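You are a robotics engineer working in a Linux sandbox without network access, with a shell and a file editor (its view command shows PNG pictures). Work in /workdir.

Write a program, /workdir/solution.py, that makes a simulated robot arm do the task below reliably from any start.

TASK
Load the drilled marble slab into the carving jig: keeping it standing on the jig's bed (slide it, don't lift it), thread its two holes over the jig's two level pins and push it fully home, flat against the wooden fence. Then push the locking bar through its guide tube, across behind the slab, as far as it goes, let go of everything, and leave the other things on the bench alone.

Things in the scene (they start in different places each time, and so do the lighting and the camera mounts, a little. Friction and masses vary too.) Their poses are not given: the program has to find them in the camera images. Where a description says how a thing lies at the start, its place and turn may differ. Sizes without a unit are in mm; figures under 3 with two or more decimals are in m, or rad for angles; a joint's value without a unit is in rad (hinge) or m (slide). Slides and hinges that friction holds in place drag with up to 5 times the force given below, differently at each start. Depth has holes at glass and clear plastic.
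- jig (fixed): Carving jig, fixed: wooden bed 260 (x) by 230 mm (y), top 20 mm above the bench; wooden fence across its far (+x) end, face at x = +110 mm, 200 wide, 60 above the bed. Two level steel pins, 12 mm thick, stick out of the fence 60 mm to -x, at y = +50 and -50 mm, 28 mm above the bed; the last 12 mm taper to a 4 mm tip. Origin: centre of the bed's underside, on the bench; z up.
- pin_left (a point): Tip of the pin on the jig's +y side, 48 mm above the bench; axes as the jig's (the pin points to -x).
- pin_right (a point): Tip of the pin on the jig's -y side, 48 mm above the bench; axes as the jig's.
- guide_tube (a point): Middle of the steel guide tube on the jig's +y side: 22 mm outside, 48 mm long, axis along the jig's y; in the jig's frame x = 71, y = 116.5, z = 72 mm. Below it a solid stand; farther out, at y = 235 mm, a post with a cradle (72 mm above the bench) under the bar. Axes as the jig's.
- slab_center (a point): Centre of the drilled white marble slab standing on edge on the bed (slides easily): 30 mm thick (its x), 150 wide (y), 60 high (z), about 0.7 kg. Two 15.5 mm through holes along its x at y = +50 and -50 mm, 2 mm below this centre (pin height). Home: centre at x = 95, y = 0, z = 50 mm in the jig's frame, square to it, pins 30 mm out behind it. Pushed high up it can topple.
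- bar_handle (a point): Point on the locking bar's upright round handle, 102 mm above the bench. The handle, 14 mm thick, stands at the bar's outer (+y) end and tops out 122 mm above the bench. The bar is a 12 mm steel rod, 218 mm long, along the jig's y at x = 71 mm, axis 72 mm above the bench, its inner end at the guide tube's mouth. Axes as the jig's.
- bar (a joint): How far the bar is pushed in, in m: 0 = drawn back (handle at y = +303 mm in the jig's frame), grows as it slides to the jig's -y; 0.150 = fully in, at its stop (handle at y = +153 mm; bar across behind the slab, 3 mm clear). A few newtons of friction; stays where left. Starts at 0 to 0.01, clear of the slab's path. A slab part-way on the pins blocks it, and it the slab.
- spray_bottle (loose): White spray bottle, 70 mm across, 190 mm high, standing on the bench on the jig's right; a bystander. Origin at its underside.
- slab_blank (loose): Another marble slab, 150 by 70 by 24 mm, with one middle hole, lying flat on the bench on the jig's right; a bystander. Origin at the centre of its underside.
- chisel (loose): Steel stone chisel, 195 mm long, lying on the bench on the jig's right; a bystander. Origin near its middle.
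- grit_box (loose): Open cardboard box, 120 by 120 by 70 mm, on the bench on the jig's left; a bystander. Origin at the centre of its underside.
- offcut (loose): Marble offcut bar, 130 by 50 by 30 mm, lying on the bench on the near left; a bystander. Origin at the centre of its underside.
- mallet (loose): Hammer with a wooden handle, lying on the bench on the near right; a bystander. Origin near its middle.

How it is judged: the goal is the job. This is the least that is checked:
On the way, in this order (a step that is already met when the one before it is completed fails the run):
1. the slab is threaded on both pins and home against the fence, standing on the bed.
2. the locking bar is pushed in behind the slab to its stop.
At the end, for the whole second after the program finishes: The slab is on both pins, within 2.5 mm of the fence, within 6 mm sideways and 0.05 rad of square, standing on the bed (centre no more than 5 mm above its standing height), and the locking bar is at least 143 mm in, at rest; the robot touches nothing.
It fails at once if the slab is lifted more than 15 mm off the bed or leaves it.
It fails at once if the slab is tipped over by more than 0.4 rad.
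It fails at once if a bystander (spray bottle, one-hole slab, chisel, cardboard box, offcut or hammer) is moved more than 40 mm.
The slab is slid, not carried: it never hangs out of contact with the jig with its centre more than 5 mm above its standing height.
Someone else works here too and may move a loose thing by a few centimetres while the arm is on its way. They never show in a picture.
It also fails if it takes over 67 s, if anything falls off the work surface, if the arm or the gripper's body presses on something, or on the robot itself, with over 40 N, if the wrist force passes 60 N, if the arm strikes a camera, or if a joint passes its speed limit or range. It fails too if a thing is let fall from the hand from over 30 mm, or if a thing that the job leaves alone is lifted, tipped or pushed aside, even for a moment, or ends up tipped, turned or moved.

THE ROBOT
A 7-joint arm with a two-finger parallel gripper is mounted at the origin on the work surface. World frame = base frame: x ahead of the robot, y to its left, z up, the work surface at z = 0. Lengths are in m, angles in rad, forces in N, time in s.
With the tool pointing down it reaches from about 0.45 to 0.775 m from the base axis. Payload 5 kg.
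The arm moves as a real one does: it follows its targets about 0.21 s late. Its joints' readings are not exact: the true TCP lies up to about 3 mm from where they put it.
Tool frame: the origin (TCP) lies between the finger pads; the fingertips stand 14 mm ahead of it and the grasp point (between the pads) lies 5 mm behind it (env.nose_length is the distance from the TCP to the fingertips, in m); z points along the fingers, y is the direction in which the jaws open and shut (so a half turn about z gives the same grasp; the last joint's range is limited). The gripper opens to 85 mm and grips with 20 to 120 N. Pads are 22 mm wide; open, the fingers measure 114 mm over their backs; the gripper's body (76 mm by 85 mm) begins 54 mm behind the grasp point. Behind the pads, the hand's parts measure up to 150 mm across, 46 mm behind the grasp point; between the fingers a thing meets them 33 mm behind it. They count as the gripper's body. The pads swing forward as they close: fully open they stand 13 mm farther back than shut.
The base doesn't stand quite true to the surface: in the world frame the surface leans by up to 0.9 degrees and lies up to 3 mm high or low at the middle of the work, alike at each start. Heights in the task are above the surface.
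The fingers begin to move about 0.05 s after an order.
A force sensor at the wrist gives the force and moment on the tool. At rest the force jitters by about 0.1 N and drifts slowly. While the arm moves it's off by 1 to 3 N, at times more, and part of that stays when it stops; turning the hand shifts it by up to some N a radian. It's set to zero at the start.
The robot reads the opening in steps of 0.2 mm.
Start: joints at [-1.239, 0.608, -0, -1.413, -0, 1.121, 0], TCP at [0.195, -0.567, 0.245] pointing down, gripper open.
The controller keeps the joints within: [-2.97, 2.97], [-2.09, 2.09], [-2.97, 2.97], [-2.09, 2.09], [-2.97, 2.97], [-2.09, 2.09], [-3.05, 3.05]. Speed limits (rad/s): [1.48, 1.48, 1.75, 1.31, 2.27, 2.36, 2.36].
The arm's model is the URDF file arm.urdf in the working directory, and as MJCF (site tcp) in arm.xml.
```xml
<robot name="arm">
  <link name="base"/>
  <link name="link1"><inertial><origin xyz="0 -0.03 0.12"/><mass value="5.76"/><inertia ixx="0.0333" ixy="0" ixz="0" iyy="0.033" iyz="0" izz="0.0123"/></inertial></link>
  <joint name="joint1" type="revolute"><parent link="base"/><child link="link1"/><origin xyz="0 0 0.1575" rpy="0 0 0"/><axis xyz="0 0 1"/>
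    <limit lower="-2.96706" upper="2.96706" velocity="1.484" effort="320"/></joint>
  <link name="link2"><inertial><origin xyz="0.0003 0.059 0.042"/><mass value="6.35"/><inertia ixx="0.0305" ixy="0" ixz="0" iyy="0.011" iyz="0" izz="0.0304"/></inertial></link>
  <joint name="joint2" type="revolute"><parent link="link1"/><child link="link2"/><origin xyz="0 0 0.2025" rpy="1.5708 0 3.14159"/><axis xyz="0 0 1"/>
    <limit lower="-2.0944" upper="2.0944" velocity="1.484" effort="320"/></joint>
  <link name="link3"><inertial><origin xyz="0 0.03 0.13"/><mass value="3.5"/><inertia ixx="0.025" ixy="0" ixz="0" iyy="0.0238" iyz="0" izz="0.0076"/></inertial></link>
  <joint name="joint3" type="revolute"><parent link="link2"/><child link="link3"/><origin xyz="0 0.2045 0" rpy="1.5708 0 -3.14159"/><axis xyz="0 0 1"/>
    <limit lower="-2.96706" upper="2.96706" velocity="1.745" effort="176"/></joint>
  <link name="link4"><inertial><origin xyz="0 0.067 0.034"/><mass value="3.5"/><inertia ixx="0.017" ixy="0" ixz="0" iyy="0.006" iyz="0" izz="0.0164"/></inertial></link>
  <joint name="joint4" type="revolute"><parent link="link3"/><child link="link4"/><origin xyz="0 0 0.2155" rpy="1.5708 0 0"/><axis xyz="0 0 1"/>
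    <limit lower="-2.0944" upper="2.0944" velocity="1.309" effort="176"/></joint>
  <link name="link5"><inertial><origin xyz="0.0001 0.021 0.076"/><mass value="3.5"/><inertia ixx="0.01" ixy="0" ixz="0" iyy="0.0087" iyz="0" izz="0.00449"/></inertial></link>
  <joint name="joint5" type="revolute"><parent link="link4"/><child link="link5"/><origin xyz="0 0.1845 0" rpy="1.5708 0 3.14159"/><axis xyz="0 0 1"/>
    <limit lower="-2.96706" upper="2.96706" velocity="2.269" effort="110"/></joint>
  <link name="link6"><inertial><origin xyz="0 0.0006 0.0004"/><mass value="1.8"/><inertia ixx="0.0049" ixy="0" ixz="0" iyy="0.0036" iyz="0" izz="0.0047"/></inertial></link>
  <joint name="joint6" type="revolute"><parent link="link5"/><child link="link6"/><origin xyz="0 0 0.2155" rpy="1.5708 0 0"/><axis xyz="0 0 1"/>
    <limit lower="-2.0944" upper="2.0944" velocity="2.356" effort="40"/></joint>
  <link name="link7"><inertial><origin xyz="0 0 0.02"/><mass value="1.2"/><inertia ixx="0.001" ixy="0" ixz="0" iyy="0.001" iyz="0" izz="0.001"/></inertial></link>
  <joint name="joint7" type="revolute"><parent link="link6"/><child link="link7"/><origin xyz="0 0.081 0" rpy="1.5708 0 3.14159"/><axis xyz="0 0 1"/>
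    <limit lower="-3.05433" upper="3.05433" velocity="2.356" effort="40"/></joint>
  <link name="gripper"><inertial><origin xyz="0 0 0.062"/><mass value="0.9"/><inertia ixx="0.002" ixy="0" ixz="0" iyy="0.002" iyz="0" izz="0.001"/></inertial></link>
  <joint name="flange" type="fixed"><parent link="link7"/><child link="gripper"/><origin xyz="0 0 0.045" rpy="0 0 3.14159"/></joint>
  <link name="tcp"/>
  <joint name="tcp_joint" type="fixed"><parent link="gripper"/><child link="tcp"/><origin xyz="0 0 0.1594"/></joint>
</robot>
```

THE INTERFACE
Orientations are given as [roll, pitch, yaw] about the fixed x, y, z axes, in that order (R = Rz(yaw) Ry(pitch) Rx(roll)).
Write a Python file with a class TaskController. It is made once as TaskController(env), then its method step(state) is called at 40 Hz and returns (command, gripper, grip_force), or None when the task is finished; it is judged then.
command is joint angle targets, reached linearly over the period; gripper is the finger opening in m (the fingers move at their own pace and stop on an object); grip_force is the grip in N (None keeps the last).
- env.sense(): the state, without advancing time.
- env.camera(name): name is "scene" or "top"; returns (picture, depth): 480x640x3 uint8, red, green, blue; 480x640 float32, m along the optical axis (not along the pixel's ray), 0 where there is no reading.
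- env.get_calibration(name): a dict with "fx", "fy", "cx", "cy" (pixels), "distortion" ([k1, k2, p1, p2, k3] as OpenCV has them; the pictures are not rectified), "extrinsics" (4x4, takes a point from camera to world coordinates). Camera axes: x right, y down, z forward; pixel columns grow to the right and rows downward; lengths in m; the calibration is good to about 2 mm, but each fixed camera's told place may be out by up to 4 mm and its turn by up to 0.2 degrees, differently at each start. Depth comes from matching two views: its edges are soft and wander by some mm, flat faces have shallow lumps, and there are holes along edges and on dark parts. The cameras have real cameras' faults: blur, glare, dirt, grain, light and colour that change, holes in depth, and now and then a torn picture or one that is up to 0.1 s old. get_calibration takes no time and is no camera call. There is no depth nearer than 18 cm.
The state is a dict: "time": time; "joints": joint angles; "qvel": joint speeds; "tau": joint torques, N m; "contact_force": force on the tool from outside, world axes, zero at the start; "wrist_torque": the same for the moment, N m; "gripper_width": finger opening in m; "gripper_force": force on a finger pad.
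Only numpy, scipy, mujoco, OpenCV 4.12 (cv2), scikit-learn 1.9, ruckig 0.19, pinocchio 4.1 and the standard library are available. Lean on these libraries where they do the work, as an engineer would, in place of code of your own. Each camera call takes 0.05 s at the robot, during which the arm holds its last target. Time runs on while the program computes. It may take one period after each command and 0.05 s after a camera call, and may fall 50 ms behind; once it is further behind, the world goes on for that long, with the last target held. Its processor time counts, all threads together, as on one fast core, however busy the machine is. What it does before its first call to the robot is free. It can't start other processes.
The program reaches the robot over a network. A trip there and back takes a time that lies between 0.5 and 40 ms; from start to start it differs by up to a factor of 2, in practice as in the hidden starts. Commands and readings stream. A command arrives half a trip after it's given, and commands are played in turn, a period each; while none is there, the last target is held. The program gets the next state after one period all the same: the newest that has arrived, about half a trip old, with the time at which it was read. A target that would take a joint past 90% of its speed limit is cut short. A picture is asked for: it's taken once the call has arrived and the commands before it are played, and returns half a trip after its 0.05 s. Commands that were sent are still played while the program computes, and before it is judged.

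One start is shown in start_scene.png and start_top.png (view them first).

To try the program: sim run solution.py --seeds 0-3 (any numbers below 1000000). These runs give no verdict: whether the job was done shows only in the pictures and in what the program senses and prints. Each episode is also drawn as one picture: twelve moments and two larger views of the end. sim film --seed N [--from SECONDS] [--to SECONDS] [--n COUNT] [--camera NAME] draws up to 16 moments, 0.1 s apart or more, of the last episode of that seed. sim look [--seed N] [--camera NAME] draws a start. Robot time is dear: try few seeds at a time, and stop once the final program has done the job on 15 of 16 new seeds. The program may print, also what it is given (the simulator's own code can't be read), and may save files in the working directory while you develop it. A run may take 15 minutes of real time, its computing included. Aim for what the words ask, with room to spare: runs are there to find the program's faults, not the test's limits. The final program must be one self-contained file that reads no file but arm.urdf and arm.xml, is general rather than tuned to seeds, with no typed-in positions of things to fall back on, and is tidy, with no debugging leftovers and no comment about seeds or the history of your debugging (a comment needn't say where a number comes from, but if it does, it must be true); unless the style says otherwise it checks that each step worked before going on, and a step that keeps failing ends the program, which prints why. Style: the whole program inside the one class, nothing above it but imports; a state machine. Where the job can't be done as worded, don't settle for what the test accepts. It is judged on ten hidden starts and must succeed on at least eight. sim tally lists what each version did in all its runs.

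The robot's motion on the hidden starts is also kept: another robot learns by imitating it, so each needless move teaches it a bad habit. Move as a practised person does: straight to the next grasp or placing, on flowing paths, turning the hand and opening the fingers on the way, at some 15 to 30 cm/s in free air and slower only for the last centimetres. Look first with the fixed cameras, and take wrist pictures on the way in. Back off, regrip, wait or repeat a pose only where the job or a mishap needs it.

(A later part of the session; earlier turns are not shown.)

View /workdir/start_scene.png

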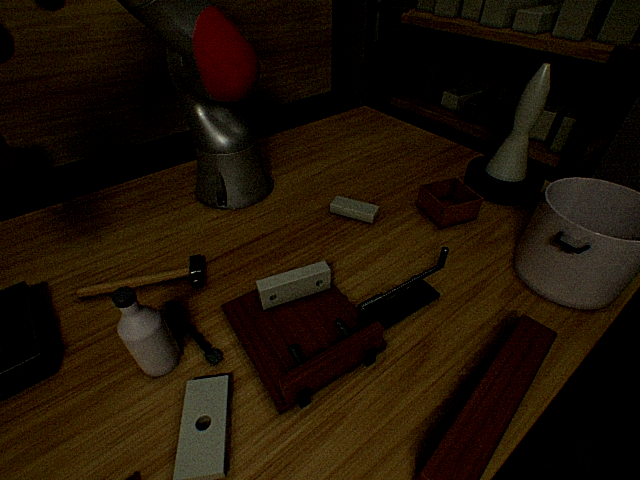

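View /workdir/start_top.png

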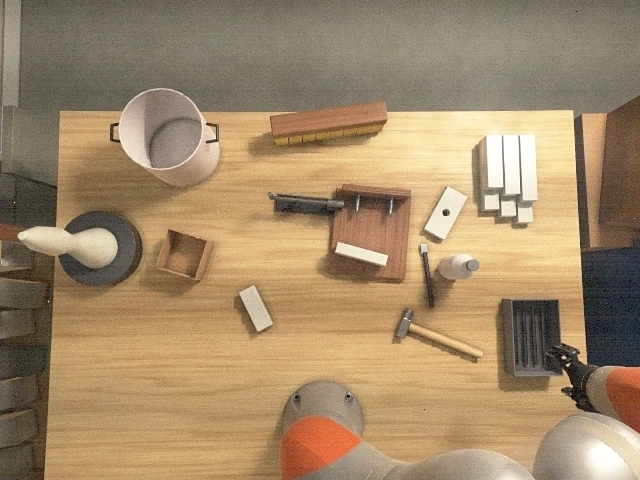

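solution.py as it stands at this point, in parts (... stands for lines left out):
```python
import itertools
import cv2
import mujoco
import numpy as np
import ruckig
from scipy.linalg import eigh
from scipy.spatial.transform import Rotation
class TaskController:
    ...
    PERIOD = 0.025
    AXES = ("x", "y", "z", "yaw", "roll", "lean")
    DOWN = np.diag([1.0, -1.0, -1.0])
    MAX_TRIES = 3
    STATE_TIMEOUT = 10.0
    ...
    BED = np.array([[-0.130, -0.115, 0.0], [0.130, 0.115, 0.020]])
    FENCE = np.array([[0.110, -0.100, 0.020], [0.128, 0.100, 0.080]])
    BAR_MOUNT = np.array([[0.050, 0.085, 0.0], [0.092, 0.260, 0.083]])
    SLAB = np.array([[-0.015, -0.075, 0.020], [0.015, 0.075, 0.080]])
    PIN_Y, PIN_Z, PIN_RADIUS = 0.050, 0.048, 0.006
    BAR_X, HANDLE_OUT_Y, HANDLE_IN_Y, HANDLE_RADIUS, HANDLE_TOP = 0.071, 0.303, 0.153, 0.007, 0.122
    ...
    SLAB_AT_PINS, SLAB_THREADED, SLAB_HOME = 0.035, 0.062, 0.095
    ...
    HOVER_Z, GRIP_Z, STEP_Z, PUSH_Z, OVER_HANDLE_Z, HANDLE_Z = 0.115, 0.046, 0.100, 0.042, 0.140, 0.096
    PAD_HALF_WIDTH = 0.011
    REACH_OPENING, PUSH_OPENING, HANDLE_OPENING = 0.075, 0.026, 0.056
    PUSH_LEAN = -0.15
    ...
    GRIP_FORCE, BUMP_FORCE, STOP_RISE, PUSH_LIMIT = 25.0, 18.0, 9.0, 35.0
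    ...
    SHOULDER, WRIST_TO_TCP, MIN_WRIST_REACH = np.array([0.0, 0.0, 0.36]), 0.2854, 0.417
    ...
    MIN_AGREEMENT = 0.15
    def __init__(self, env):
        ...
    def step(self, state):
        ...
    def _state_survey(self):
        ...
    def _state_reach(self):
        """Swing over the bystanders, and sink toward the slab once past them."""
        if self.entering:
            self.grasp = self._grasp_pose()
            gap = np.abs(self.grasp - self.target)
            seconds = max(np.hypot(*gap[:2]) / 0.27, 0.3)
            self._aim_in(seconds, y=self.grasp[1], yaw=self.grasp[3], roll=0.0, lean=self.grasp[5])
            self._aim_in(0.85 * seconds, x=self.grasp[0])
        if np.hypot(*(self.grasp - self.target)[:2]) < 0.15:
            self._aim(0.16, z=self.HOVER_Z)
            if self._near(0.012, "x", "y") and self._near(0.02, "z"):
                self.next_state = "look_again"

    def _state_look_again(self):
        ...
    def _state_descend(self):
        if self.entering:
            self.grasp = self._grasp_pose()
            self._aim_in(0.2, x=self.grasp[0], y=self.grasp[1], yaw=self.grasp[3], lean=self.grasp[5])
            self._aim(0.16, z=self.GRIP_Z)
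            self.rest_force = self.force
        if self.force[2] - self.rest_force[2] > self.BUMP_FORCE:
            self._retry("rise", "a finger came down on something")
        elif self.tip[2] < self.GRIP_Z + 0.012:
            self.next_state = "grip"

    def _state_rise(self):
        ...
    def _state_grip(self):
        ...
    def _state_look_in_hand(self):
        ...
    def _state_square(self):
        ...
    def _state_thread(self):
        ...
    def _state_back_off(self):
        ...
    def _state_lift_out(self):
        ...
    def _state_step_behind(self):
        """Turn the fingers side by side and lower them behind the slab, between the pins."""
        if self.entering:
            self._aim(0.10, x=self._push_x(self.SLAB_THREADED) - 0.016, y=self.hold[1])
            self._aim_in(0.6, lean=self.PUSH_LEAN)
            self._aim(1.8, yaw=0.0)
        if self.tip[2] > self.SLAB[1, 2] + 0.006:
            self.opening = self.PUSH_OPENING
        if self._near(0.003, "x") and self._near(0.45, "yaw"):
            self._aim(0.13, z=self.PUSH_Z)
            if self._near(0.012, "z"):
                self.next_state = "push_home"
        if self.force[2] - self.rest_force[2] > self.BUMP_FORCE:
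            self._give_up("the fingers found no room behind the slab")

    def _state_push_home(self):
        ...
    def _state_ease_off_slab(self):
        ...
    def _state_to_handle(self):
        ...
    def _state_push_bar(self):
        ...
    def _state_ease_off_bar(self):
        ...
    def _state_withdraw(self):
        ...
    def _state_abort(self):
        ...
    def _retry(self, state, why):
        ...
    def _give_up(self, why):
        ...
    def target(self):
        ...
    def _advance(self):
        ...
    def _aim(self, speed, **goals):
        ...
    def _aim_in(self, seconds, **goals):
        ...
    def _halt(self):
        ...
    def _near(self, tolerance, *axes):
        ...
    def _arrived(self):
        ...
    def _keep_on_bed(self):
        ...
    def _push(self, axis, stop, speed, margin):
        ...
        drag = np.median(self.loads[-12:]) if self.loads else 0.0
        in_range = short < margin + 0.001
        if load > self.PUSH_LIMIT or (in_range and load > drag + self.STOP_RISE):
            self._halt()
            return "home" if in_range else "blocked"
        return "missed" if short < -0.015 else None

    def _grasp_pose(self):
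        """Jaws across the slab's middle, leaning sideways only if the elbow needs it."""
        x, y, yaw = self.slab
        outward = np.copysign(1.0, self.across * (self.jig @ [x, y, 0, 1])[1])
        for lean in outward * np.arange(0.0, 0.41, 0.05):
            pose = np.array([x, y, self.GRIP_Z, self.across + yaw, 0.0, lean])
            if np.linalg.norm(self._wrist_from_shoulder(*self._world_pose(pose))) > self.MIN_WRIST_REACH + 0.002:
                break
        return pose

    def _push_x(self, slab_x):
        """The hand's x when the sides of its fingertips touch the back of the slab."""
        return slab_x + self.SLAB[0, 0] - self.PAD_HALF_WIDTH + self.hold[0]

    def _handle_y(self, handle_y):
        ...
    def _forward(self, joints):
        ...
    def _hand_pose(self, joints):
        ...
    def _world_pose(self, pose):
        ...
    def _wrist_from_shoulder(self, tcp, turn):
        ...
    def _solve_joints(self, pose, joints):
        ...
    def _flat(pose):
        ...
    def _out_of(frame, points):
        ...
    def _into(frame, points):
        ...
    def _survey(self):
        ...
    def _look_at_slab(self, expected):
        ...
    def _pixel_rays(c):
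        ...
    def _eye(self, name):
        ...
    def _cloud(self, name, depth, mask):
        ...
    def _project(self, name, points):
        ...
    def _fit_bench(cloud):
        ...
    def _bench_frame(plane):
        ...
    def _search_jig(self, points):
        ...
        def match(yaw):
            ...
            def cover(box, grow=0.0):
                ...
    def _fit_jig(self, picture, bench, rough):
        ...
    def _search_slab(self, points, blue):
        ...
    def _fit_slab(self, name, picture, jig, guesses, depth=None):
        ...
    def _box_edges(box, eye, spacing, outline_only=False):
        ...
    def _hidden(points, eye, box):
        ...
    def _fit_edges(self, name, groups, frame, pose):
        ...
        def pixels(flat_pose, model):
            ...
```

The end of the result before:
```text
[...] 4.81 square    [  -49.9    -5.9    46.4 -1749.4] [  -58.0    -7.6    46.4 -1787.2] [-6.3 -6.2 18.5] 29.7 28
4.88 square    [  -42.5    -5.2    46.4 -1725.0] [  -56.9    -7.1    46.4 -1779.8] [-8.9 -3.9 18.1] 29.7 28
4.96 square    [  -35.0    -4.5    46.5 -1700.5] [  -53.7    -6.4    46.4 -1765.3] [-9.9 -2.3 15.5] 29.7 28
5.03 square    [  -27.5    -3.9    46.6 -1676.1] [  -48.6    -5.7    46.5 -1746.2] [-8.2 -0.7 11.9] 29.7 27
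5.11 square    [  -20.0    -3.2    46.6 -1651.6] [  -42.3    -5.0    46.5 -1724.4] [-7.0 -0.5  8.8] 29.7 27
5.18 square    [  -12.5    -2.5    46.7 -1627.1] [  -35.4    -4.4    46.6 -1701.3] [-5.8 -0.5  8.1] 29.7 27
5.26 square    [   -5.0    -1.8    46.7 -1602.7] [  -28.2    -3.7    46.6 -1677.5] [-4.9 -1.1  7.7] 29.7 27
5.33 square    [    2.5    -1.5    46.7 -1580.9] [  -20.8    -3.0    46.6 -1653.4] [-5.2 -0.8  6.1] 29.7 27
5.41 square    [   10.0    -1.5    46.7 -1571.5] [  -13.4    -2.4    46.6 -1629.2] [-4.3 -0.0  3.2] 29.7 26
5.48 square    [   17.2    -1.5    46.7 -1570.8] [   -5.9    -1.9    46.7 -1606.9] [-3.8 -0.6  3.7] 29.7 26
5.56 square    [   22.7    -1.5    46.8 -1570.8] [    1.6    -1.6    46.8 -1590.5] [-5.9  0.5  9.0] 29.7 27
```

```bash
cd /workdir; cat > e7.py <<'E'
exec(open('ed.py').read())
func("_grasp_pose",'''
    def _grasp_pose(self):
        """Jaws across the slab's middle, leaning sideways only as far as the elbow needs it."""
        x, y, yaw = self.slab
        poses = [np.array([x, y, self.GRIP_Z, self.across + yaw, 0.0, lean])
                 for lean in sorted(0.05 * np.arange(-8, 9), key=abs)]
        reaches = [np.linalg.norm(self._wrist_from_shoulder(*self._world_pose(pose))) for pose in poses]
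        return poses[np.minimum(reaches, self.MIN_WRIST_REACH + 0.002).argmax()]
''')
rep("self._aim_in(0.6, lean","self._aim_in(1.0, lean")
rep("self._aim(1.8, yaw=0.0)","self._aim(1.55, yaw=0.0)")
rep('self._near(0.45, "yaw")','self._near(0.42, "yaw")')
open('solution.py','w').write(s)
E
python3 e7.py; python3 kin.py | awk '{print}' | cut -c1-120 | head -20; cat solution.py
```

```text
(0.49, 0, 0) (-0.085, 0, 0.33) 0 t 16.6 err 0.0 sp 0.76 q4 -2.06 roll 0.2 xy -0.3 Done: the sl
(0.49, 0, 0) (-0.085, 0, 0.33) 0.03 t 17.0 err 0.0 sp 0.76 q4 -2.06 roll 0.2 xy -1.3 Done: the sl
(0.49, 0, 0) (-0.085, 0.035, -0.33) 0 t 16.8 err 0.0 sp 0.86 q4 -2.07 roll 0.1 xy -0.3 Done: the sl
(0.49, 0, 0) (-0.085, 0.035, -0.33) 0.03 t 17.1 err 0.0 sp 0.86 q4 -2.07 roll 0.1 xy -1.3 Done: the sl
(0.49, 0, 0) (-0.035, -0.035, 0.33) 0 t 16.2 err 0.0 sp 0.82 q4 -1.96 roll 0.0 xy -0.3 Done: the sl
(0.49, 0, 0) (-0.035, -0.035, 0.33) 0.03 t 16.5 err 0.0 sp 0.82 q4 -1.96 roll 0.0 xy -1.3 Done: the sl
(0.47, -0.13, -0.17) (-0.085, 0, 0.33) 0 t 16.2 err 0.0 sp 0.79 q4 -2.05 roll 0.2 xy -0.3 Done: the sl
(0.47, -0.13, -0.17) (-0.085, 0, 0.33) 0.03 t 16.6 err 0.0 sp 0.79 q4 -2.06 roll 0.2 xy -1.3 Done: the sl
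(0.47, -0.13, -0.17) (-0.085, 0.035, -0.33) 0 t 16.4 err 0.0 sp 0.91 q4 -2.06 roll 0.2 xy -0.3 Done: the sl
(0.47, -0.13, -0.17) (-0.085, 0.035, -0.33) 0.03 t 16.7 err 0.0 sp 0.91 q4 -2.07 roll 0.2 xy -1.3 Done: the sl
(0.47, -0.13, -0.17) (-0.035, -0.035, 0.33) 0 t 15.7 err 0.0 sp 0.84 q4 -1.96 roll 0.0 xy -0.3 Done: the sl
(0.47, -0.13, -0.17) (-0.035, -0.035, 0.33) 0.03 t 16.1 err 0.0 sp 0.84 q4 -1.96 roll 0.0 xy -1.3 Done: the sl
(0.48, -0.05, 0.17) (-0.085, 0, 0.33) 0 t 16.3 err 0.0 sp 0.86 q4 -2.07 roll 0.1 xy -0.3 Done: the sl
(0.48, -0.05, 0.17) (-0.085, 0, 0.33) 0.03 t 16.7 err 0.0 sp 0.86 q4 -2.07 roll 0.1 xy -1.3 Done: the sl
(0.48, -0.05, 0.17) (-0.085, 0.035, -0.33) 0 t 16.5 err 0.7 sp 1.22 q4 -2.08 roll 0.4 xy -0.4 Done: the sl
(0.48, -0.05, 0.17) (-0.085, 0.035, -0.33) 0.03 t 16.8 err 9.5 sp 1.22 q4 -2.08 roll 0.4 xy -1.6 Done: the sl
(0.48, -0.05, 0.17) (-0.035, -0.035, 0.33) 0 t 15.9 err 0.0 sp 0.88 q4 -1.96 roll 0.0 xy -0.3 Done: the sl
(0.48, -0.05, 0.17) (-0.035, -0.035, 0.33) 0.03 t 16.3 err 0.0 sp 0.88 q4 -1.96 roll 0.0 xy -1.3 Done: the sl
(0.62, 0.02, -0.17) (-0.085, 0, 0.33) 0 t 16.9 err 0.0 sp 0.72 q4 -1.80 roll 0.0 xy -0.2 Done: the sl
(0.62, 0.02, -0.17) (-0.085, 0, 0.33) 0.03 t 17.3 err 0.0 sp 0.72 q4 -1.74 roll 0.0 xy -1.3 Done: the sl
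import itertools

import cv2
import mujoco
import numpy as np
import ruckig
from scipy.linalg import eigh
from scipy.spatial.transform import Rotation


class TaskController:
    """Threads the slab on the jig's pins, pushes it home and slides the locking bar in.

    The slab is gripped across its thickness, squared and slid onto the pins. The fence is as
    high as the slab, so the front finger then has to get out: the hand steps behind the slab and
    pushes it home with two fingertips. Last, one pad pushes the bar's handle to its stop.

    A hand pose is (x, y, z, yaw, roll, lean) of the shut fingertips in the jig's frame. With no
    turn the fingers point down and the jaws open along y; lean is about the line of the jaws.
    A flat pose is (x, y, yaw).
    Each state is a method _state_<name>, called once a period.
    """

    PERIOD = 0.025
    AXES = ("x", "y", "z", "yaw", "roll", "lean")
    DOWN = np.diag([1.0, -1.0, -1.0])
    MAX_TRIES = 3
    STATE_TIMEOUT = 10.0

    # Boxes (low corner, high corner) in the jig's frame; the slab's is about its upright axis.
    BED = np.array([[-0.130, -0.115, 0.0], [0.130, 0.115, 0.020]])
    FENCE = np.array([[0.110, -0.100, 0.020], [0.128, 0.100, 0.080]])
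    BAR_MOUNT = np.array([[0.050, 0.085, 0.0], [0.092, 0.260, 0.083]])
    SLAB = np.array([[-0.015, -0.075, 0.020], [0.015, 0.075, 0.080]])
    PIN_Y, PIN_Z, PIN_RADIUS = 0.050, 0.048, 0.006
    BAR_X, HANDLE_OUT_Y, HANDLE_IN_Y, HANDLE_RADIUS, HANDLE_TOP = 0.071, 0.303, 0.153, 0.007, 0.122

    # Where the slab's centre is when it meets the pins' tips, is let go, and is home.
    SLAB_AT_PINS, SLAB_THREADED, SLAB_HOME = 0.035, 0.062, 0.095

    # Fingertip heights.
    HOVER_Z, GRIP_Z, STEP_Z, PUSH_Z, OVER_HANDLE_Z, HANDLE_Z = 0.115, 0.046, 0.100, 0.042, 0.140, 0.096

    PAD_HALF_WIDTH = 0.011
    REACH_OPENING, PUSH_OPENING, HANDLE_OPENING = 0.075, 0.026, 0.056
    PUSH_LEAN = -0.15

    # Forces: the grip, an unexpected contact, the rise over the drag at a stop, the hardest push.
    GRIP_FORCE, BUMP_FORCE, STOP_RISE, PUSH_LIMIT = 25.0, 18.0, 9.0, 35.0

    # The elbow nears its limit when the wrist comes this close to the shoulder.
    SHOULDER, WRIST_TO_TCP, MIN_WRIST_REACH = np.array([0.0, 0.0, 0.36]), 0.2854, 0.417

    # The least share of a model's edges that a picture must bear out.
    MIN_AGREEMENT = 0.15

    def __init__(self, env):
        self.env = env
        self.model = mujoco.MjModel.from_xml_path("arm.xml")
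        self.data = mujoco.MjData(self.model)
        self.calibration = {name: env.get_calibration(name) for name in ("top", "scene")}
        self.rays = {name: self._pixel_rays(c) for name, c in self.calibration.items()}

        self.planner = ruckig.Ruckig(6, self.PERIOD)
        self.plan = ruckig.InputParameter(6)
        self.plan_step = ruckig.OutputParameter(6)
        self.plan.synchronization = ruckig.Synchronization.No
        self.plan.max_velocity = [0.1] * 6
        self.plan.max_acceleration = [0.7] * 3 + [5.0] * 3
        self.plan.max_jerk = [5.0] * 3 + [30.0] * 3
        self.creep = np.zeros(6)

        self.jig = None  # the jig's frame in the world
        self.slab = None  # the slab's flat pose, as last seen
        self.hold = None  # (x, y) of the hand from the slab's centre once that is square
        self.across = None  # the hand's yaw with its jaws along the jig's x
        self.side_trim = 0.0  # sideways correction after missing the pins
        self.joints = None
        self.opening = self.REACH_OPENING
        self.tries = {}
        self.state = self.next_state = "survey"
        self.entering = True

    def step(self, state):
        self.sensed = state
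        if self.joints is None:
            self.joints = np.array(state["joints"])
        if self.entering:
            self.clock = 0.0
            self.creep[:] = 0.0
        if self.jig is not None:
            self.tip = self._hand_pose(state["joints"])
            self.force = self.jig[:3, :3].T @ state["contact_force"]

        self.next_state = None
        getattr(self, "_state_" + self.state)()
        self.clock += self.PERIOD
        if self.next_state is None and self.clock > self.STATE_TIMEOUT:
            self._give_up("it took too long")
        self.entering = self.next_state is not None
        self.state = self.next_state or self.state
        if self.state == "end":
            return None

        if self.jig is not None:
            self._advance()
            self.joints = self._solve_joints(self.target, self.joints)
        return self.joints.copy(), self.opening, self.GRIP_FORCE

    # ------------------------------------------------------------------ states

    def _state_survey(self):
        """Find the jig and the slab before moving."""
        if not self._survey():
            return self._retry("survey", "the jig and the slab were not found")
        start = self._hand_pose(self.joints)
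        self.plan.current_position = self.plan.target_position = start.tolist()
        self.across = np.copysign(np.pi / 2, start[3])
        self.next_state = "reach"

    def _state_reach(self):
        """Swing over the bystanders, and sink toward the slab once past them."""
        if self.entering:
            self.grasp = self._grasp_pose()
            gap = np.abs(self.grasp - self.target)
            seconds = max(np.hypot(*gap[:2]) / 0.27, 0.3)
            self._aim_in(seconds, y=self.grasp[1], yaw=self.grasp[3], roll=0.0, lean=self.grasp[5])
            self._aim_in(0.85 * seconds, x=self.grasp[0])
        if np.hypot(*(self.grasp - self.target)[:2]) < 0.15:
            self._aim(0.16, z=self.HOVER_Z)
            if self._near(0.012, "x", "y") and self._near(0.02, "z"):
                self.next_state = "look_again"

    def _state_look_again(self):
        """The slab may have been moved meanwhile."""
        slab = self._look_at_slab(self.slab)
        if slab is None:
            return self._retry("look_again", "the slab is no longer seen on the bed")
        moved = np.abs((slab - self.slab) * [1, 1, 0.075]).max() > 0.008
        self.slab = slab
        self.next_state = "reach" if moved else "descend"

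    def _state_descend(self):
        if self.entering:
            self.grasp = self._grasp_pose()
            self._aim_in(0.2, x=self.grasp[0], y=self.grasp[1], yaw=self.grasp[3], lean=self.grasp[5])
            self._aim(0.16, z=self.GRIP_Z)
            self.rest_force = self.force
        if self.force[2] - self.rest_force[2] > self.BUMP_FORCE:
            self._retry("rise", "a finger came down on something")
        elif self.tip[2] < self.GRIP_Z + 0.012:
            self.next_state = "grip"

    def _state_rise(self):
        """Mishap: let go and get above the slab for a new grasp."""
        if self.entering:
            self._halt()
            self.opening = self.REACH_OPENING
            self._aim(0.15, z=self.HOVER_Z)
        if self._arrived():
            self.next_state = "look_again"

    def _state_grip(self):
        if self.entering:
            self.opening = 0.0
            self.widths = []
        self.widths.append(self.sensed["gripper_width"])
        if self.sensed["gripper_force"] > self.GRIP_FORCE / 2:
            self._keep_on_bed()
        if len(self.widths) < 8 or np.ptp(self.widths[-4:]) > 0.0005:
            return
        self.held_width = self.widths[-1]
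        if abs(self.held_width - 2 * self.SLAB[1, 0]) > 0.004:
            return self._retry("rise", "the fingers did not close on the slab")
        self.next_state = "look_in_hand"

    def _state_look_in_hand(self):
        """Measure where along the slab the fingers hold it. Closing does not shift it lengthwise,
        so the look before the grasp serves if the hand now hides too much of it."""
        yaw = self.tip[3] - self.across
        normal, length = self._flat([0, 0, yaw])[:2, :2].T
        self.slab = np.r_[self.tip[:2] + length * ((self.slab[:2] - self.tip[:2]) @ length), yaw]
        slab = self._look_at_slab(self.slab)
        if slab is not None and abs(slab[2] - yaw) < 0.03:
            self.slab = slab
        # The pads centre the slab, so an offset along its normal is camera error and won't turn with it.
        offset = self.tip[:2] - self.slab[:2]
        self.hold = normal * (offset @ normal) + [0.0, offset @ length]
        self.next_state = "square"

    def _state_square(self):
        """Slide the slab forward, turning it square and bringing its holes in line with the pins."""
        if self.entering:
            x, y = self.hold + [self.SLAB_AT_PINS - 0.014, self.side_trim]
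            gap = np.abs(np.array([x, y, self.across]) - self.target[[0, 1, 3]])
            seconds = max(gap[0] / 0.10, gap[1] / 0.06, gap[2] / 0.5, 0.3)
            self._aim_in(0.8 * seconds, y=y, yaw=self.across)
            self._aim_in(seconds, x=x)
        self._keep_on_bed()
        if np.linalg.norm((self.force - self.rest_force)[:2]) > self.PUSH_LIMIT:
            self._retry("rise", "the slab caught on something")
        elif self._near(0.004, "x") and self._near(0.0005, "y") and self._near(0.005, "yaw"):
            self.next_state = "thread"

    def _state_thread(self):
        """Push on with the slab loose between the pads, so that the pins' tapers can guide it."""
        self.creep[0] = 0.022 if self.target[0] - self.hold[0] < self.SLAB_THREADED else 0.0
        progress = self.tip[0] - self.hold[0]
        if progress > self.SLAB_AT_PINS - 0.012:
            self.opening = self.held_width + 0.003
        if self.rest_force[0] - self.force[0] > self.BUMP_FORCE:
            self._halt()
            self._retry("back_off", "the holes missed the pins")
        elif progress > self.SLAB_THREADED - 0.003:
            self.next_state = "lift_out"

    def _state_back_off(self):
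        """Mishap: draw the slab off the pins' tips, to try again a little to one side."""
        if self.entering:
            self._aim(0.04, x=self.hold[0] + self.SLAB_AT_PINS - 0.025)
            self.side_trim = 0.005 if self.side_trim <= 0 else -0.005
        if self._arrived():
            self.slab = np.r_[self.tip[:2] - self.hold, 0.0]
            self.next_state = "grip"

    def _state_lift_out(self):
        """Let go and lift the front finger out of the gap between slab and fence."""
        if self.entering:
            self.opening = self.held_width + 0.010
        if self.sensed["gripper_width"] > self.held_width + 0.005:
            self._aim(0.18, z=self.STEP_Z)
        if self.target[2] > self.SLAB[1, 2] + 0.006:
            self.next_state = "step_behind"

    def _state_step_behind(self):
        """Turn the fingers side by side and lower them behind the slab, between the pins."""
        if self.entering:
            self._aim(0.10, x=self._push_x(self.SLAB_THREADED) - 0.016, y=self.hold[1])
            self._aim_in(1.0, lean=self.PUSH_LEAN)
            self._aim(1.55, yaw=0.0)
        if self.tip[2] > self.SLAB[1, 2] + 0.006:
            self.opening = self.PUSH_OPENING
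        if self._near(0.003, "x") and self._near(0.42, "yaw"):
            self._aim(0.13, z=self.PUSH_Z)
            if self._near(0.012, "z"):
                self.next_state = "push_home"
        if self.force[2] - self.rest_force[2] > self.BUMP_FORCE:
            self._give_up("the fingers found no room behind the slab")

    def _state_push_home(self):
        pushed = self._push("x", self._push_x(self.SLAB_HOME), speed=0.07, margin=0.004)
        if pushed == "home":
            self.next_state = "to_handle"
        elif pushed == "blocked":
            self._retry("ease_off_slab", "the slab stuck short of the fence")
        elif pushed == "missed":
            self._give_up("the slab was not felt to meet the fence")

    def _state_ease_off_slab(self):
        """Mishap: take the load off the slab before pushing again."""
        if self.entering:
            self._aim(0.05, x=self.tip[0] - 0.010)
        if self._arrived():
            self.next_state = "push_home"

    def _state_to_handle(self):
        """Rise from the slab, cross over the bar and sink astride its handle."""
        if self.entering:
            self._aim(0.06, x=self.tip[0] - 0.010)
            self.travelling = False
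        if not self.travelling and self._near(0.007, "x"):
            self._aim(0.25, z=self.OVER_HANDLE_Z)
        if not self.travelling and self.target[2] > self.SLAB[1, 2] + 0.005:
            self.travelling = True
            self.opening = self.HANDLE_OPENING
            self._aim(0.28, y=self._handle_y(self.HANDLE_OUT_Y) + 0.014)
            self._aim(0.03, x=self.BAR_X + self.hold[0])
        if self.travelling and self._near(0.008, "y"):
            self._aim(0.13, z=self.HANDLE_Z)
            if self.force[2] - self.rest_force[2] > self.BUMP_FORCE:
                self._give_up("a finger came down on the bar's handle")
            elif self._near(0.010, "z"):
< truncated lines 303-449 >
...lf, tcp, turn):
        return tcp - self.WRIST_TO_TCP * turn[:, 2] - self.SHOULDER

    def _solve_joints(self, pose, joints):
        """Damped Newton steps from the last solution, with the third joint left where it is.
        A path too close to the base is bowed outward."""
        goal, goal_turn = self._world_pose(pose)
        wrist = self._wrist_from_shoulder(goal, goal_turn)
        goal += wrist * max(self.MIN_WRIST_REACH / np.linalg.norm(wrist) - 1, 0)
        joints, free, jacobian = joints.copy(), [0, 1, 3, 4, 5, 6], np.zeros((6, 7))
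        for _ in range(4):
            tcp, turn = self._forward(joints)
            error = np.r_[goal - tcp, Rotation.from_matrix(goal_turn @ turn.T).as_rotvec()]
            mujoco.mj_comPos(self.model, self.data)
            mujoco.mj_jacSite(self.model, self.data, jacobian[:3], jacobian[3:], self.data.site("tcp").id)
            j = jacobian[:, free]
            joints[free] += np.linalg.solve(j.T @ j + 1e-4 * np.eye(6), j.T @ error)
        return np.clip(joints, self.model.jnt_range[:, 0] + 0.01, self.model.jnt_range[:, 1] - 0.01)

    @staticmethod
    def _flat(pose):
        c, s = np.cos(pose[2]), np.sin(pose[2])
        return np.array([[c, -s, 0, pose[0]], [s, c, 0, pose[1]], [0, 0, 1, 0], [0, 0, 0, 1]])

    @staticmethod
    def _out_of(frame, points):
        return points @ frame[:3, :3].T + frame[:3, 3]

    @staticmethod
    def _into(frame, points):
        return (points - frame[:3, 3]) @ frame[:3, :3]

    # ------------------------------------------------------------------ vision

    def _survey(self):
        """Measure the bench, the jig and the slab. The jig is taken from the top camera; the slab,
        which both cameras see well, ties the scene camera to it for the later looks."""
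        pictures, clouds, blues, planes = {}, {}, {}, {}
        for name in self.calibration:
            shots = [self.env.camera(name) for _ in range(3)]
            pictures[name] = np.sort([shot[0] for shot in shots], axis=0)[1].astype(np.float32)
            depths = np.array([shot[1] for shot in shots])
            depth = depths.sum(0) / np.maximum((depths > 0).sum(0), 1)
            clouds[name] = self._cloud(name, depth, depth > 0)
            blues[name] = pictures[name][depth > 0, 2]
            planes[name] = self._fit_bench(clouds[name])
        # The nearer camera's depth counts for more.
        bench = self._bench_frame(0.3 * planes["top"] + 0.7 * planes["scene"])
        top_bench = self._bench_frame(planes["top"])

        rough = self._search_jig(self._into(top_bench, clouds["top"]))
        jig = self._fit_jig(pictures["top"], bench, rough)
        if jig is None:
            return False
        seen = bench @ self._flat(jig)
        slabs = {}
        for name in self.calibration:
            points = self._into(self._bench_frame(planes[name]) @ self._flat(jig), clouds[name])
            guesses = self._search_slab(points, blues[name]) + list(slabs.values())
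            slabs[name] = self._fit_slab(name, pictures[name], seen, guesses)
            if slabs[name] is None:
                return False
        shift = (slabs["scene"] - slabs["top"]) * [1, 1, 0]
        if np.linalg.norm(shift) > 0.02:
            return False
        self.jig_in_scene = seen @ self._flat(shift)
        self.jig = seen @ self._flat(shift / 2)
        self.slab = slabs["top"]

        corners = np.array(list(itertools.product((-0.17, 0.08), (-0.15, 0.15), (0.0, 0.09))))
        pixels = self._project("scene", self._out_of(self.jig, corners))
        self.bed_window = np.zeros(depth.shape, np.uint8)
        cv2.fillConvexPoly(self.bed_window, cv2.convexHull(pixels.astype(np.int32)), 1)
        return True

    def _look_at_slab(self, expected):
        """The slab's flat pose in the jig's frame from a new scene picture, or None."""
        picture, depth = self.env.camera("scene")
        mask = (depth > 0) & (self.bed_window > 0)
        points = self._into(self.jig_in_scene, self._cloud("scene", depth, mask))
        guesses = [expected] + self._search_slab(points, picture[mask, 2])
        return self._fit_slab("scene", picture, self.jig_in_scene, guesses, depth)

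    @staticmethod
    def _pixel_rays(c):
        """Each pixel's ray in world axes, scaled to unit depth."""
        matrix = np.array([[c["fx"], 0, c["cx"]], [0, c["fy"], c["cy"]], [0, 0, 1]])
        pixels = np.dstack(np.meshgrid(np.arange(640.0), np.arange(480.0))).reshape(-1, 1, 2)
        flat = cv2.undistortPoints(pixels, matrix, np.array(c["distortion"])).reshape(480, 640, 2)
        return np.dstack([flat, np.ones((480, 640))]) @ c["extrinsics"][:3, :3].T

    def _eye(self, name):
        return self.calibration[name]["extrinsics"][:3, 3]

    def _cloud(self, name, depth, mask):
        return self.rays[name][mask] * depth[mask][:, None] + self._eye(name)

    def _project(self, name, points):
        c = self.calibration[name]
        matrix = np.array([[c["fx"], 0, c["cx"]], [0, c["fy"], c["cy"]], [0, 0, 1]])
        local = self._into(c["extrinsics"], points)
        return cv2.projectPoints(local, np.zeros(3), np.zeros(3), matrix, np.array(c["distortion"]))[0][:, 0]

    @staticmethod
    def _fit_bench(cloud):
        """(a, b, c) of the bench's plane z = a x + b y + c, in front of the robot."""
        points = cloud[::13]
        points = points[(np.abs(points - [0.55, 0, 0]) < [0.3, 0.45, 0.025]).all(1)]
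        terms, inliers = np.c_[points[:, :2], np.ones(len(points))], np.ones(len(points), bool)
        for tolerance in (0.012, 0.008, 0.005, 0.005, 0.005):
            plane = np.linalg.lstsq(terms[inliers], points[inliers, 2], rcond=None)[0]
            inliers = np.abs(terms @ plane - points[:, 2]) < tolerance
        return plane

    @staticmethod
    def _bench_frame(plane):
        frame = np.eye(4)
        frame[:3, :3] = Rotation.from_rotvec([plane[1], -plane[0], 0]).as_matrix()
        frame[2, 3] = plane[2]
        return frame

    def _search_jig(self, points):
        """Rough flat pose of the jig: match its bed, fence and bar to a height map of the bench."""
        cell, corner, shape, back = 0.004, np.array([0.2, -0.5]), (190, 270), 45
        index = np.rint((points[:, :2] - corner) / cell).astype(int)
        inside = ((index >= 0) & (index < shape)).all(1)
        cells, height = np.ravel_multi_index(index[inside].T, shape), points[inside, 2]
        count = np.maximum(np.bincount(cells, minlength=np.prod(shape)), 1)
        raised, tall = (
            (np.bincount(cells, (height > low) & (height < 0.095), len(count)) / count).reshape(shape).astype(np.float32)
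            for low in (0.011, 0.05))
        grid = np.dstack(np.meshgrid(np.arange(-back, 46), np.arange(-back, 81), indexing="ij")) * cell
        bar = np.array([[self.BAR_X - 0.008, 0.12], [self.BAR_X + 0.008, self.HANDLE_OUT_Y]])

        def match(yaw):
            x, y = np.moveaxis(grid @ self._flat([0, 0, yaw])[:2, :2], -1, 0)

            def cover(box, grow=0.0):
                return ((x > box[0, 0] - grow) & (x < box[1, 0] + grow)
                        & (y > box[0, 1] - grow) & (y < box[1, 1] + grow)).astype(np.float32)

            bed = 2 * cover(self.BED) - cover(self.BED, 0.02)
            ridges = sum(3 * cover(box) - cover(box, 0.018) for box in (self.FENCE, bar))
            scores = cv2.matchTemplate(raised, bed, cv2.TM_CCORR) + cv2.matchTemplate(tall, ridges, cv2.TM_CCORR)
            _, score, _, (column, row) = cv2.minMaxLoc(scores)
            return score, *(corner + (np.array([row, column]) + back) * cell), yaw

        yaw = max(map(match, np.arange(-0.6, 0.61, 0.1)))[3]
        return np.array(max(map(match, yaw + np.arange(-0.06, 0.061, 0.02)))[1:])

    def _fit_jig(self, picture, bench, rough):
        """Fit the jig to the top picture: the bed's sides, the fence and the pins where the red
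        wood ends, and the fence's front edge where its lit top gives way to its darker face."""
        eye = self._into(bench @ self._flat(rough), self._eye("top"))
        bed, fence = (self._box_edges(box, eye, 0.012, outline_only=True) for box in (self.BED, self.FENCE))
        bed = bed[(bed[:, 1, 0] == 1) & ~self._hidden(bed[:, 0], eye, self.FENCE)
                  & ~self._hidden(bed[:, 0], eye, self.BAR_MOUNT)]
        fence = fence[~self._hidden(fence[:, 0], eye, self.BED)]
        pins = []
        for x, y, side in itertools.product(np.arange(0.065, 0.1, 0.005), (-self.PIN_Y, self.PIN_Y), (-1, 1)):
            axis = np.array([x, y, self.PIN_Z])
            outward = np.cross([side, 0, 0], eye - axis)
            outward /= np.linalg.norm(outward)
            pins.append((axis + self.PIN_RADIUS * outward, [1, 0, 0], -outward))
        front = np.array([([self.FENCE[0, 0], y, self.FENCE[1, 2]], [0, 1, 0], [-1, 0, 0])
                          for y in np.linspace(-0.09, 0.09, 24)])
        red, green = np.log(picture[..., 0] + 5), np.log(picture[..., 1] + 5)
        groups = [(red - green, np.vstack([bed, fence, pins])), (red, front)]
        agreement, pose = self._fit_edges("top", groups, bench, rough)
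        return pose if agreement > self.MIN_AGREEMENT else None

    def _search_slab(self, points, blue):
        """A list with the rough flat pose of the pale points standing on the bed, if there are any."""
        standing = (np.abs(points - [-0.055, 0, 0.068]) < [0.095, 0.14, 0.024]).all(1)
        if standing.sum() < 100:
            return []
        pale = points[standing & (blue >= 0.3 * np.percentile(blue[standing], 90)), :2]
        yaws = np.arange(-0.8, 0.8, 0.02)
        across = pale[::2] @ np.array([np.cos(yaws), np.sin(yaws)])
        yaw = yaws[np.ptp(np.percentile(across, [5, 95], axis=0), axis=0).argmin()]
        axes = self._flat([0, 0, yaw])[:2, :2]
        thickness, length = (pale @ axes).T
        centre = [np.percentile(thickness, 92) - self.SLAB[1, 0], np.percentile(length, [1.5, 98.5]).mean()]
        return [np.r_[axes @ centre, yaw]]

    def _fit_slab(self, name, picture, jig, guesses, depth=None):
        """The best fit of the slab's edges, which stand out most in blue, from any of the guesses.
        Given a depth picture, edges that the hand hides are left out."""
        blue = picture[..., 2].astype(np.float32)
        if depth is not None:
            nearest = cv2.erode(np.where(depth > 0, depth, np.float32(9)), np.ones((5, 5), np.uint8))
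        best, best_agreement = None, self.MIN_AGREEMENT
        for guess in guesses:
            frame = jig @ self._flat(guess)
            edges = self._box_edges(self.SLAB, self._into(frame, self._eye(name)), 0.008)
            if depth is not None:
                world = self._out_of(frame, edges[:, 0])
                column, row = np.clip(np.rint(self._project(name, world)).astype(int), 0, [639, 479]).T
                distance = self._into(self.calibration[name]["extrinsics"], world)[:, 2]
                edges = edges[nearest[row, column] > distance - 0.025]
            agreement, pose = self._fit_edges(name, [(blue, edges)], jig, guess)
            if agreement > best_agreement:
                best, best_agreement = pose, agreement
        return best

    @staticmethod
    def _box_edges(box, eye, spacing, outline_only=False):
        """Samples (point, direction of the edge, direction to the darker side) on the edges of a
        bright box seen from the eye. Between two seen faces, the upper or broader is the brighter."""
        samples, unit = [], np.eye(3)
        for along, (b, c) in enumerate(((2, 1), (2, 0), (0, 1))):
            low, high = box[0, along] + 0.004, box[1, along] - 0.004
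            count = max(1, int((high - low) / spacing))
            for i, j in itertools.product((0, 1), repeat=2):
                normal_b, normal_c = unit[b] * (2 * i - 1), unit[c] * (2 * j - 1)
                corner = unit[b] * box[i, b] + unit[c] * box[j, c]
                sees_b, sees_c = (eye - corner) @ normal_b > 0, (eye - corner) @ normal_c > 0
                if sees_b != sees_c or (sees_b and not outline_only):
                    samples += [(corner + unit[along] * (low + (high - low) * (k + 0.5) / count),
                                 unit[along], normal_c if sees_b else normal_b) for k in range(count)]
        return np.array(samples)

    @staticmethod
    def _hidden(points, eye, box):
        """Which lines of sight pass through or graze the box."""
        crossings = ((box + [[-0.003], [0.003]])[:, None] - eye) / (points - eye)
        return crossings.min(0).max(1) < crossings.max(0).min(1)

    def _fit_edges(self, name, groups, frame, pose):
        """Refine a flat pose until each group's (image, edges) lie on that image's steepest falls.
        Returns the share of the edges that agree on its least certain direction, and the pose."""
        edges = np.vstack([group for _, group in groups])
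        splits = np.cumsum([len(group) for _, group in groups])[:-1]
        if len(edges) < 20:
            return 0.0, pose
        points, along, darker = edges.transpose(1, 0, 2)

        def pixels(flat_pose, model):
            return self._project(name, self._out_of(frame @ self._flat(flat_pose), model))

        for reach in (4.0, 2.5, 1.5):
            at = pixels(pose, points)
            tangent = pixels(pose, points + 0.004 * along) - at
            normal = tangent[:, ::-1] * [1, -1] / np.linalg.norm(tangent, axis=1, keepdims=True)
            normal *= np.sign(((pixels(pose, points + 0.002 * darker) - at) * normal).sum(1))[:, None]
            offsets = np.arange(-reach - 0.75, reach + 0.8, 0.25)
            lines = at[:, None] + offsets[:, None] * normal[:, None]
            strips = np.hstack([lines + s * tangent[:, None] for s in np.linspace(-1, 1, 5)]).astype(np.float32)
            profile = np.vstack([cv2.remap(image, part, None, cv2.INTER_CUBIC)
                                 for (image, _), part in zip(groups, np.split(strips, splits))])
            profile = profile.reshape(len(points), 5, -1).mean(1)
            fall = profile[:, :-6] - profile[:, 6:]
            peak = fall.argmax(1)
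            shift = offsets[3 + peak]
            found = (peak > 0) & (peak < fall.shape[1] - 1)
            steepness = np.hstack([part / max(np.median(part), 1e-6) for part in np.split(fall.max(1), splits)])
            strength = found * np.clip(steepness, 0, 1) ** 2
            jacobian = np.stack([((pixels(pose + 1e-4 * e, points) - at) * normal).sum(1) / 1e-4 for e in np.eye(3)], 1)
            weight = strength
            for _ in range(10):
                root = np.sqrt(weight)
                change = np.linalg.lstsq(jacobian * root[:, None], shift * root, rcond=None)[0]
                weight = strength / (1 + ((shift - jacobian @ change) / 0.5) ** 2)
            pose = pose + change
        support = eigh(jacobian.T @ (weight[:, None] * jacobian), jacobian.T @ jacobian + np.eye(3), eigvals_only=True)
        return support[0], pose
```

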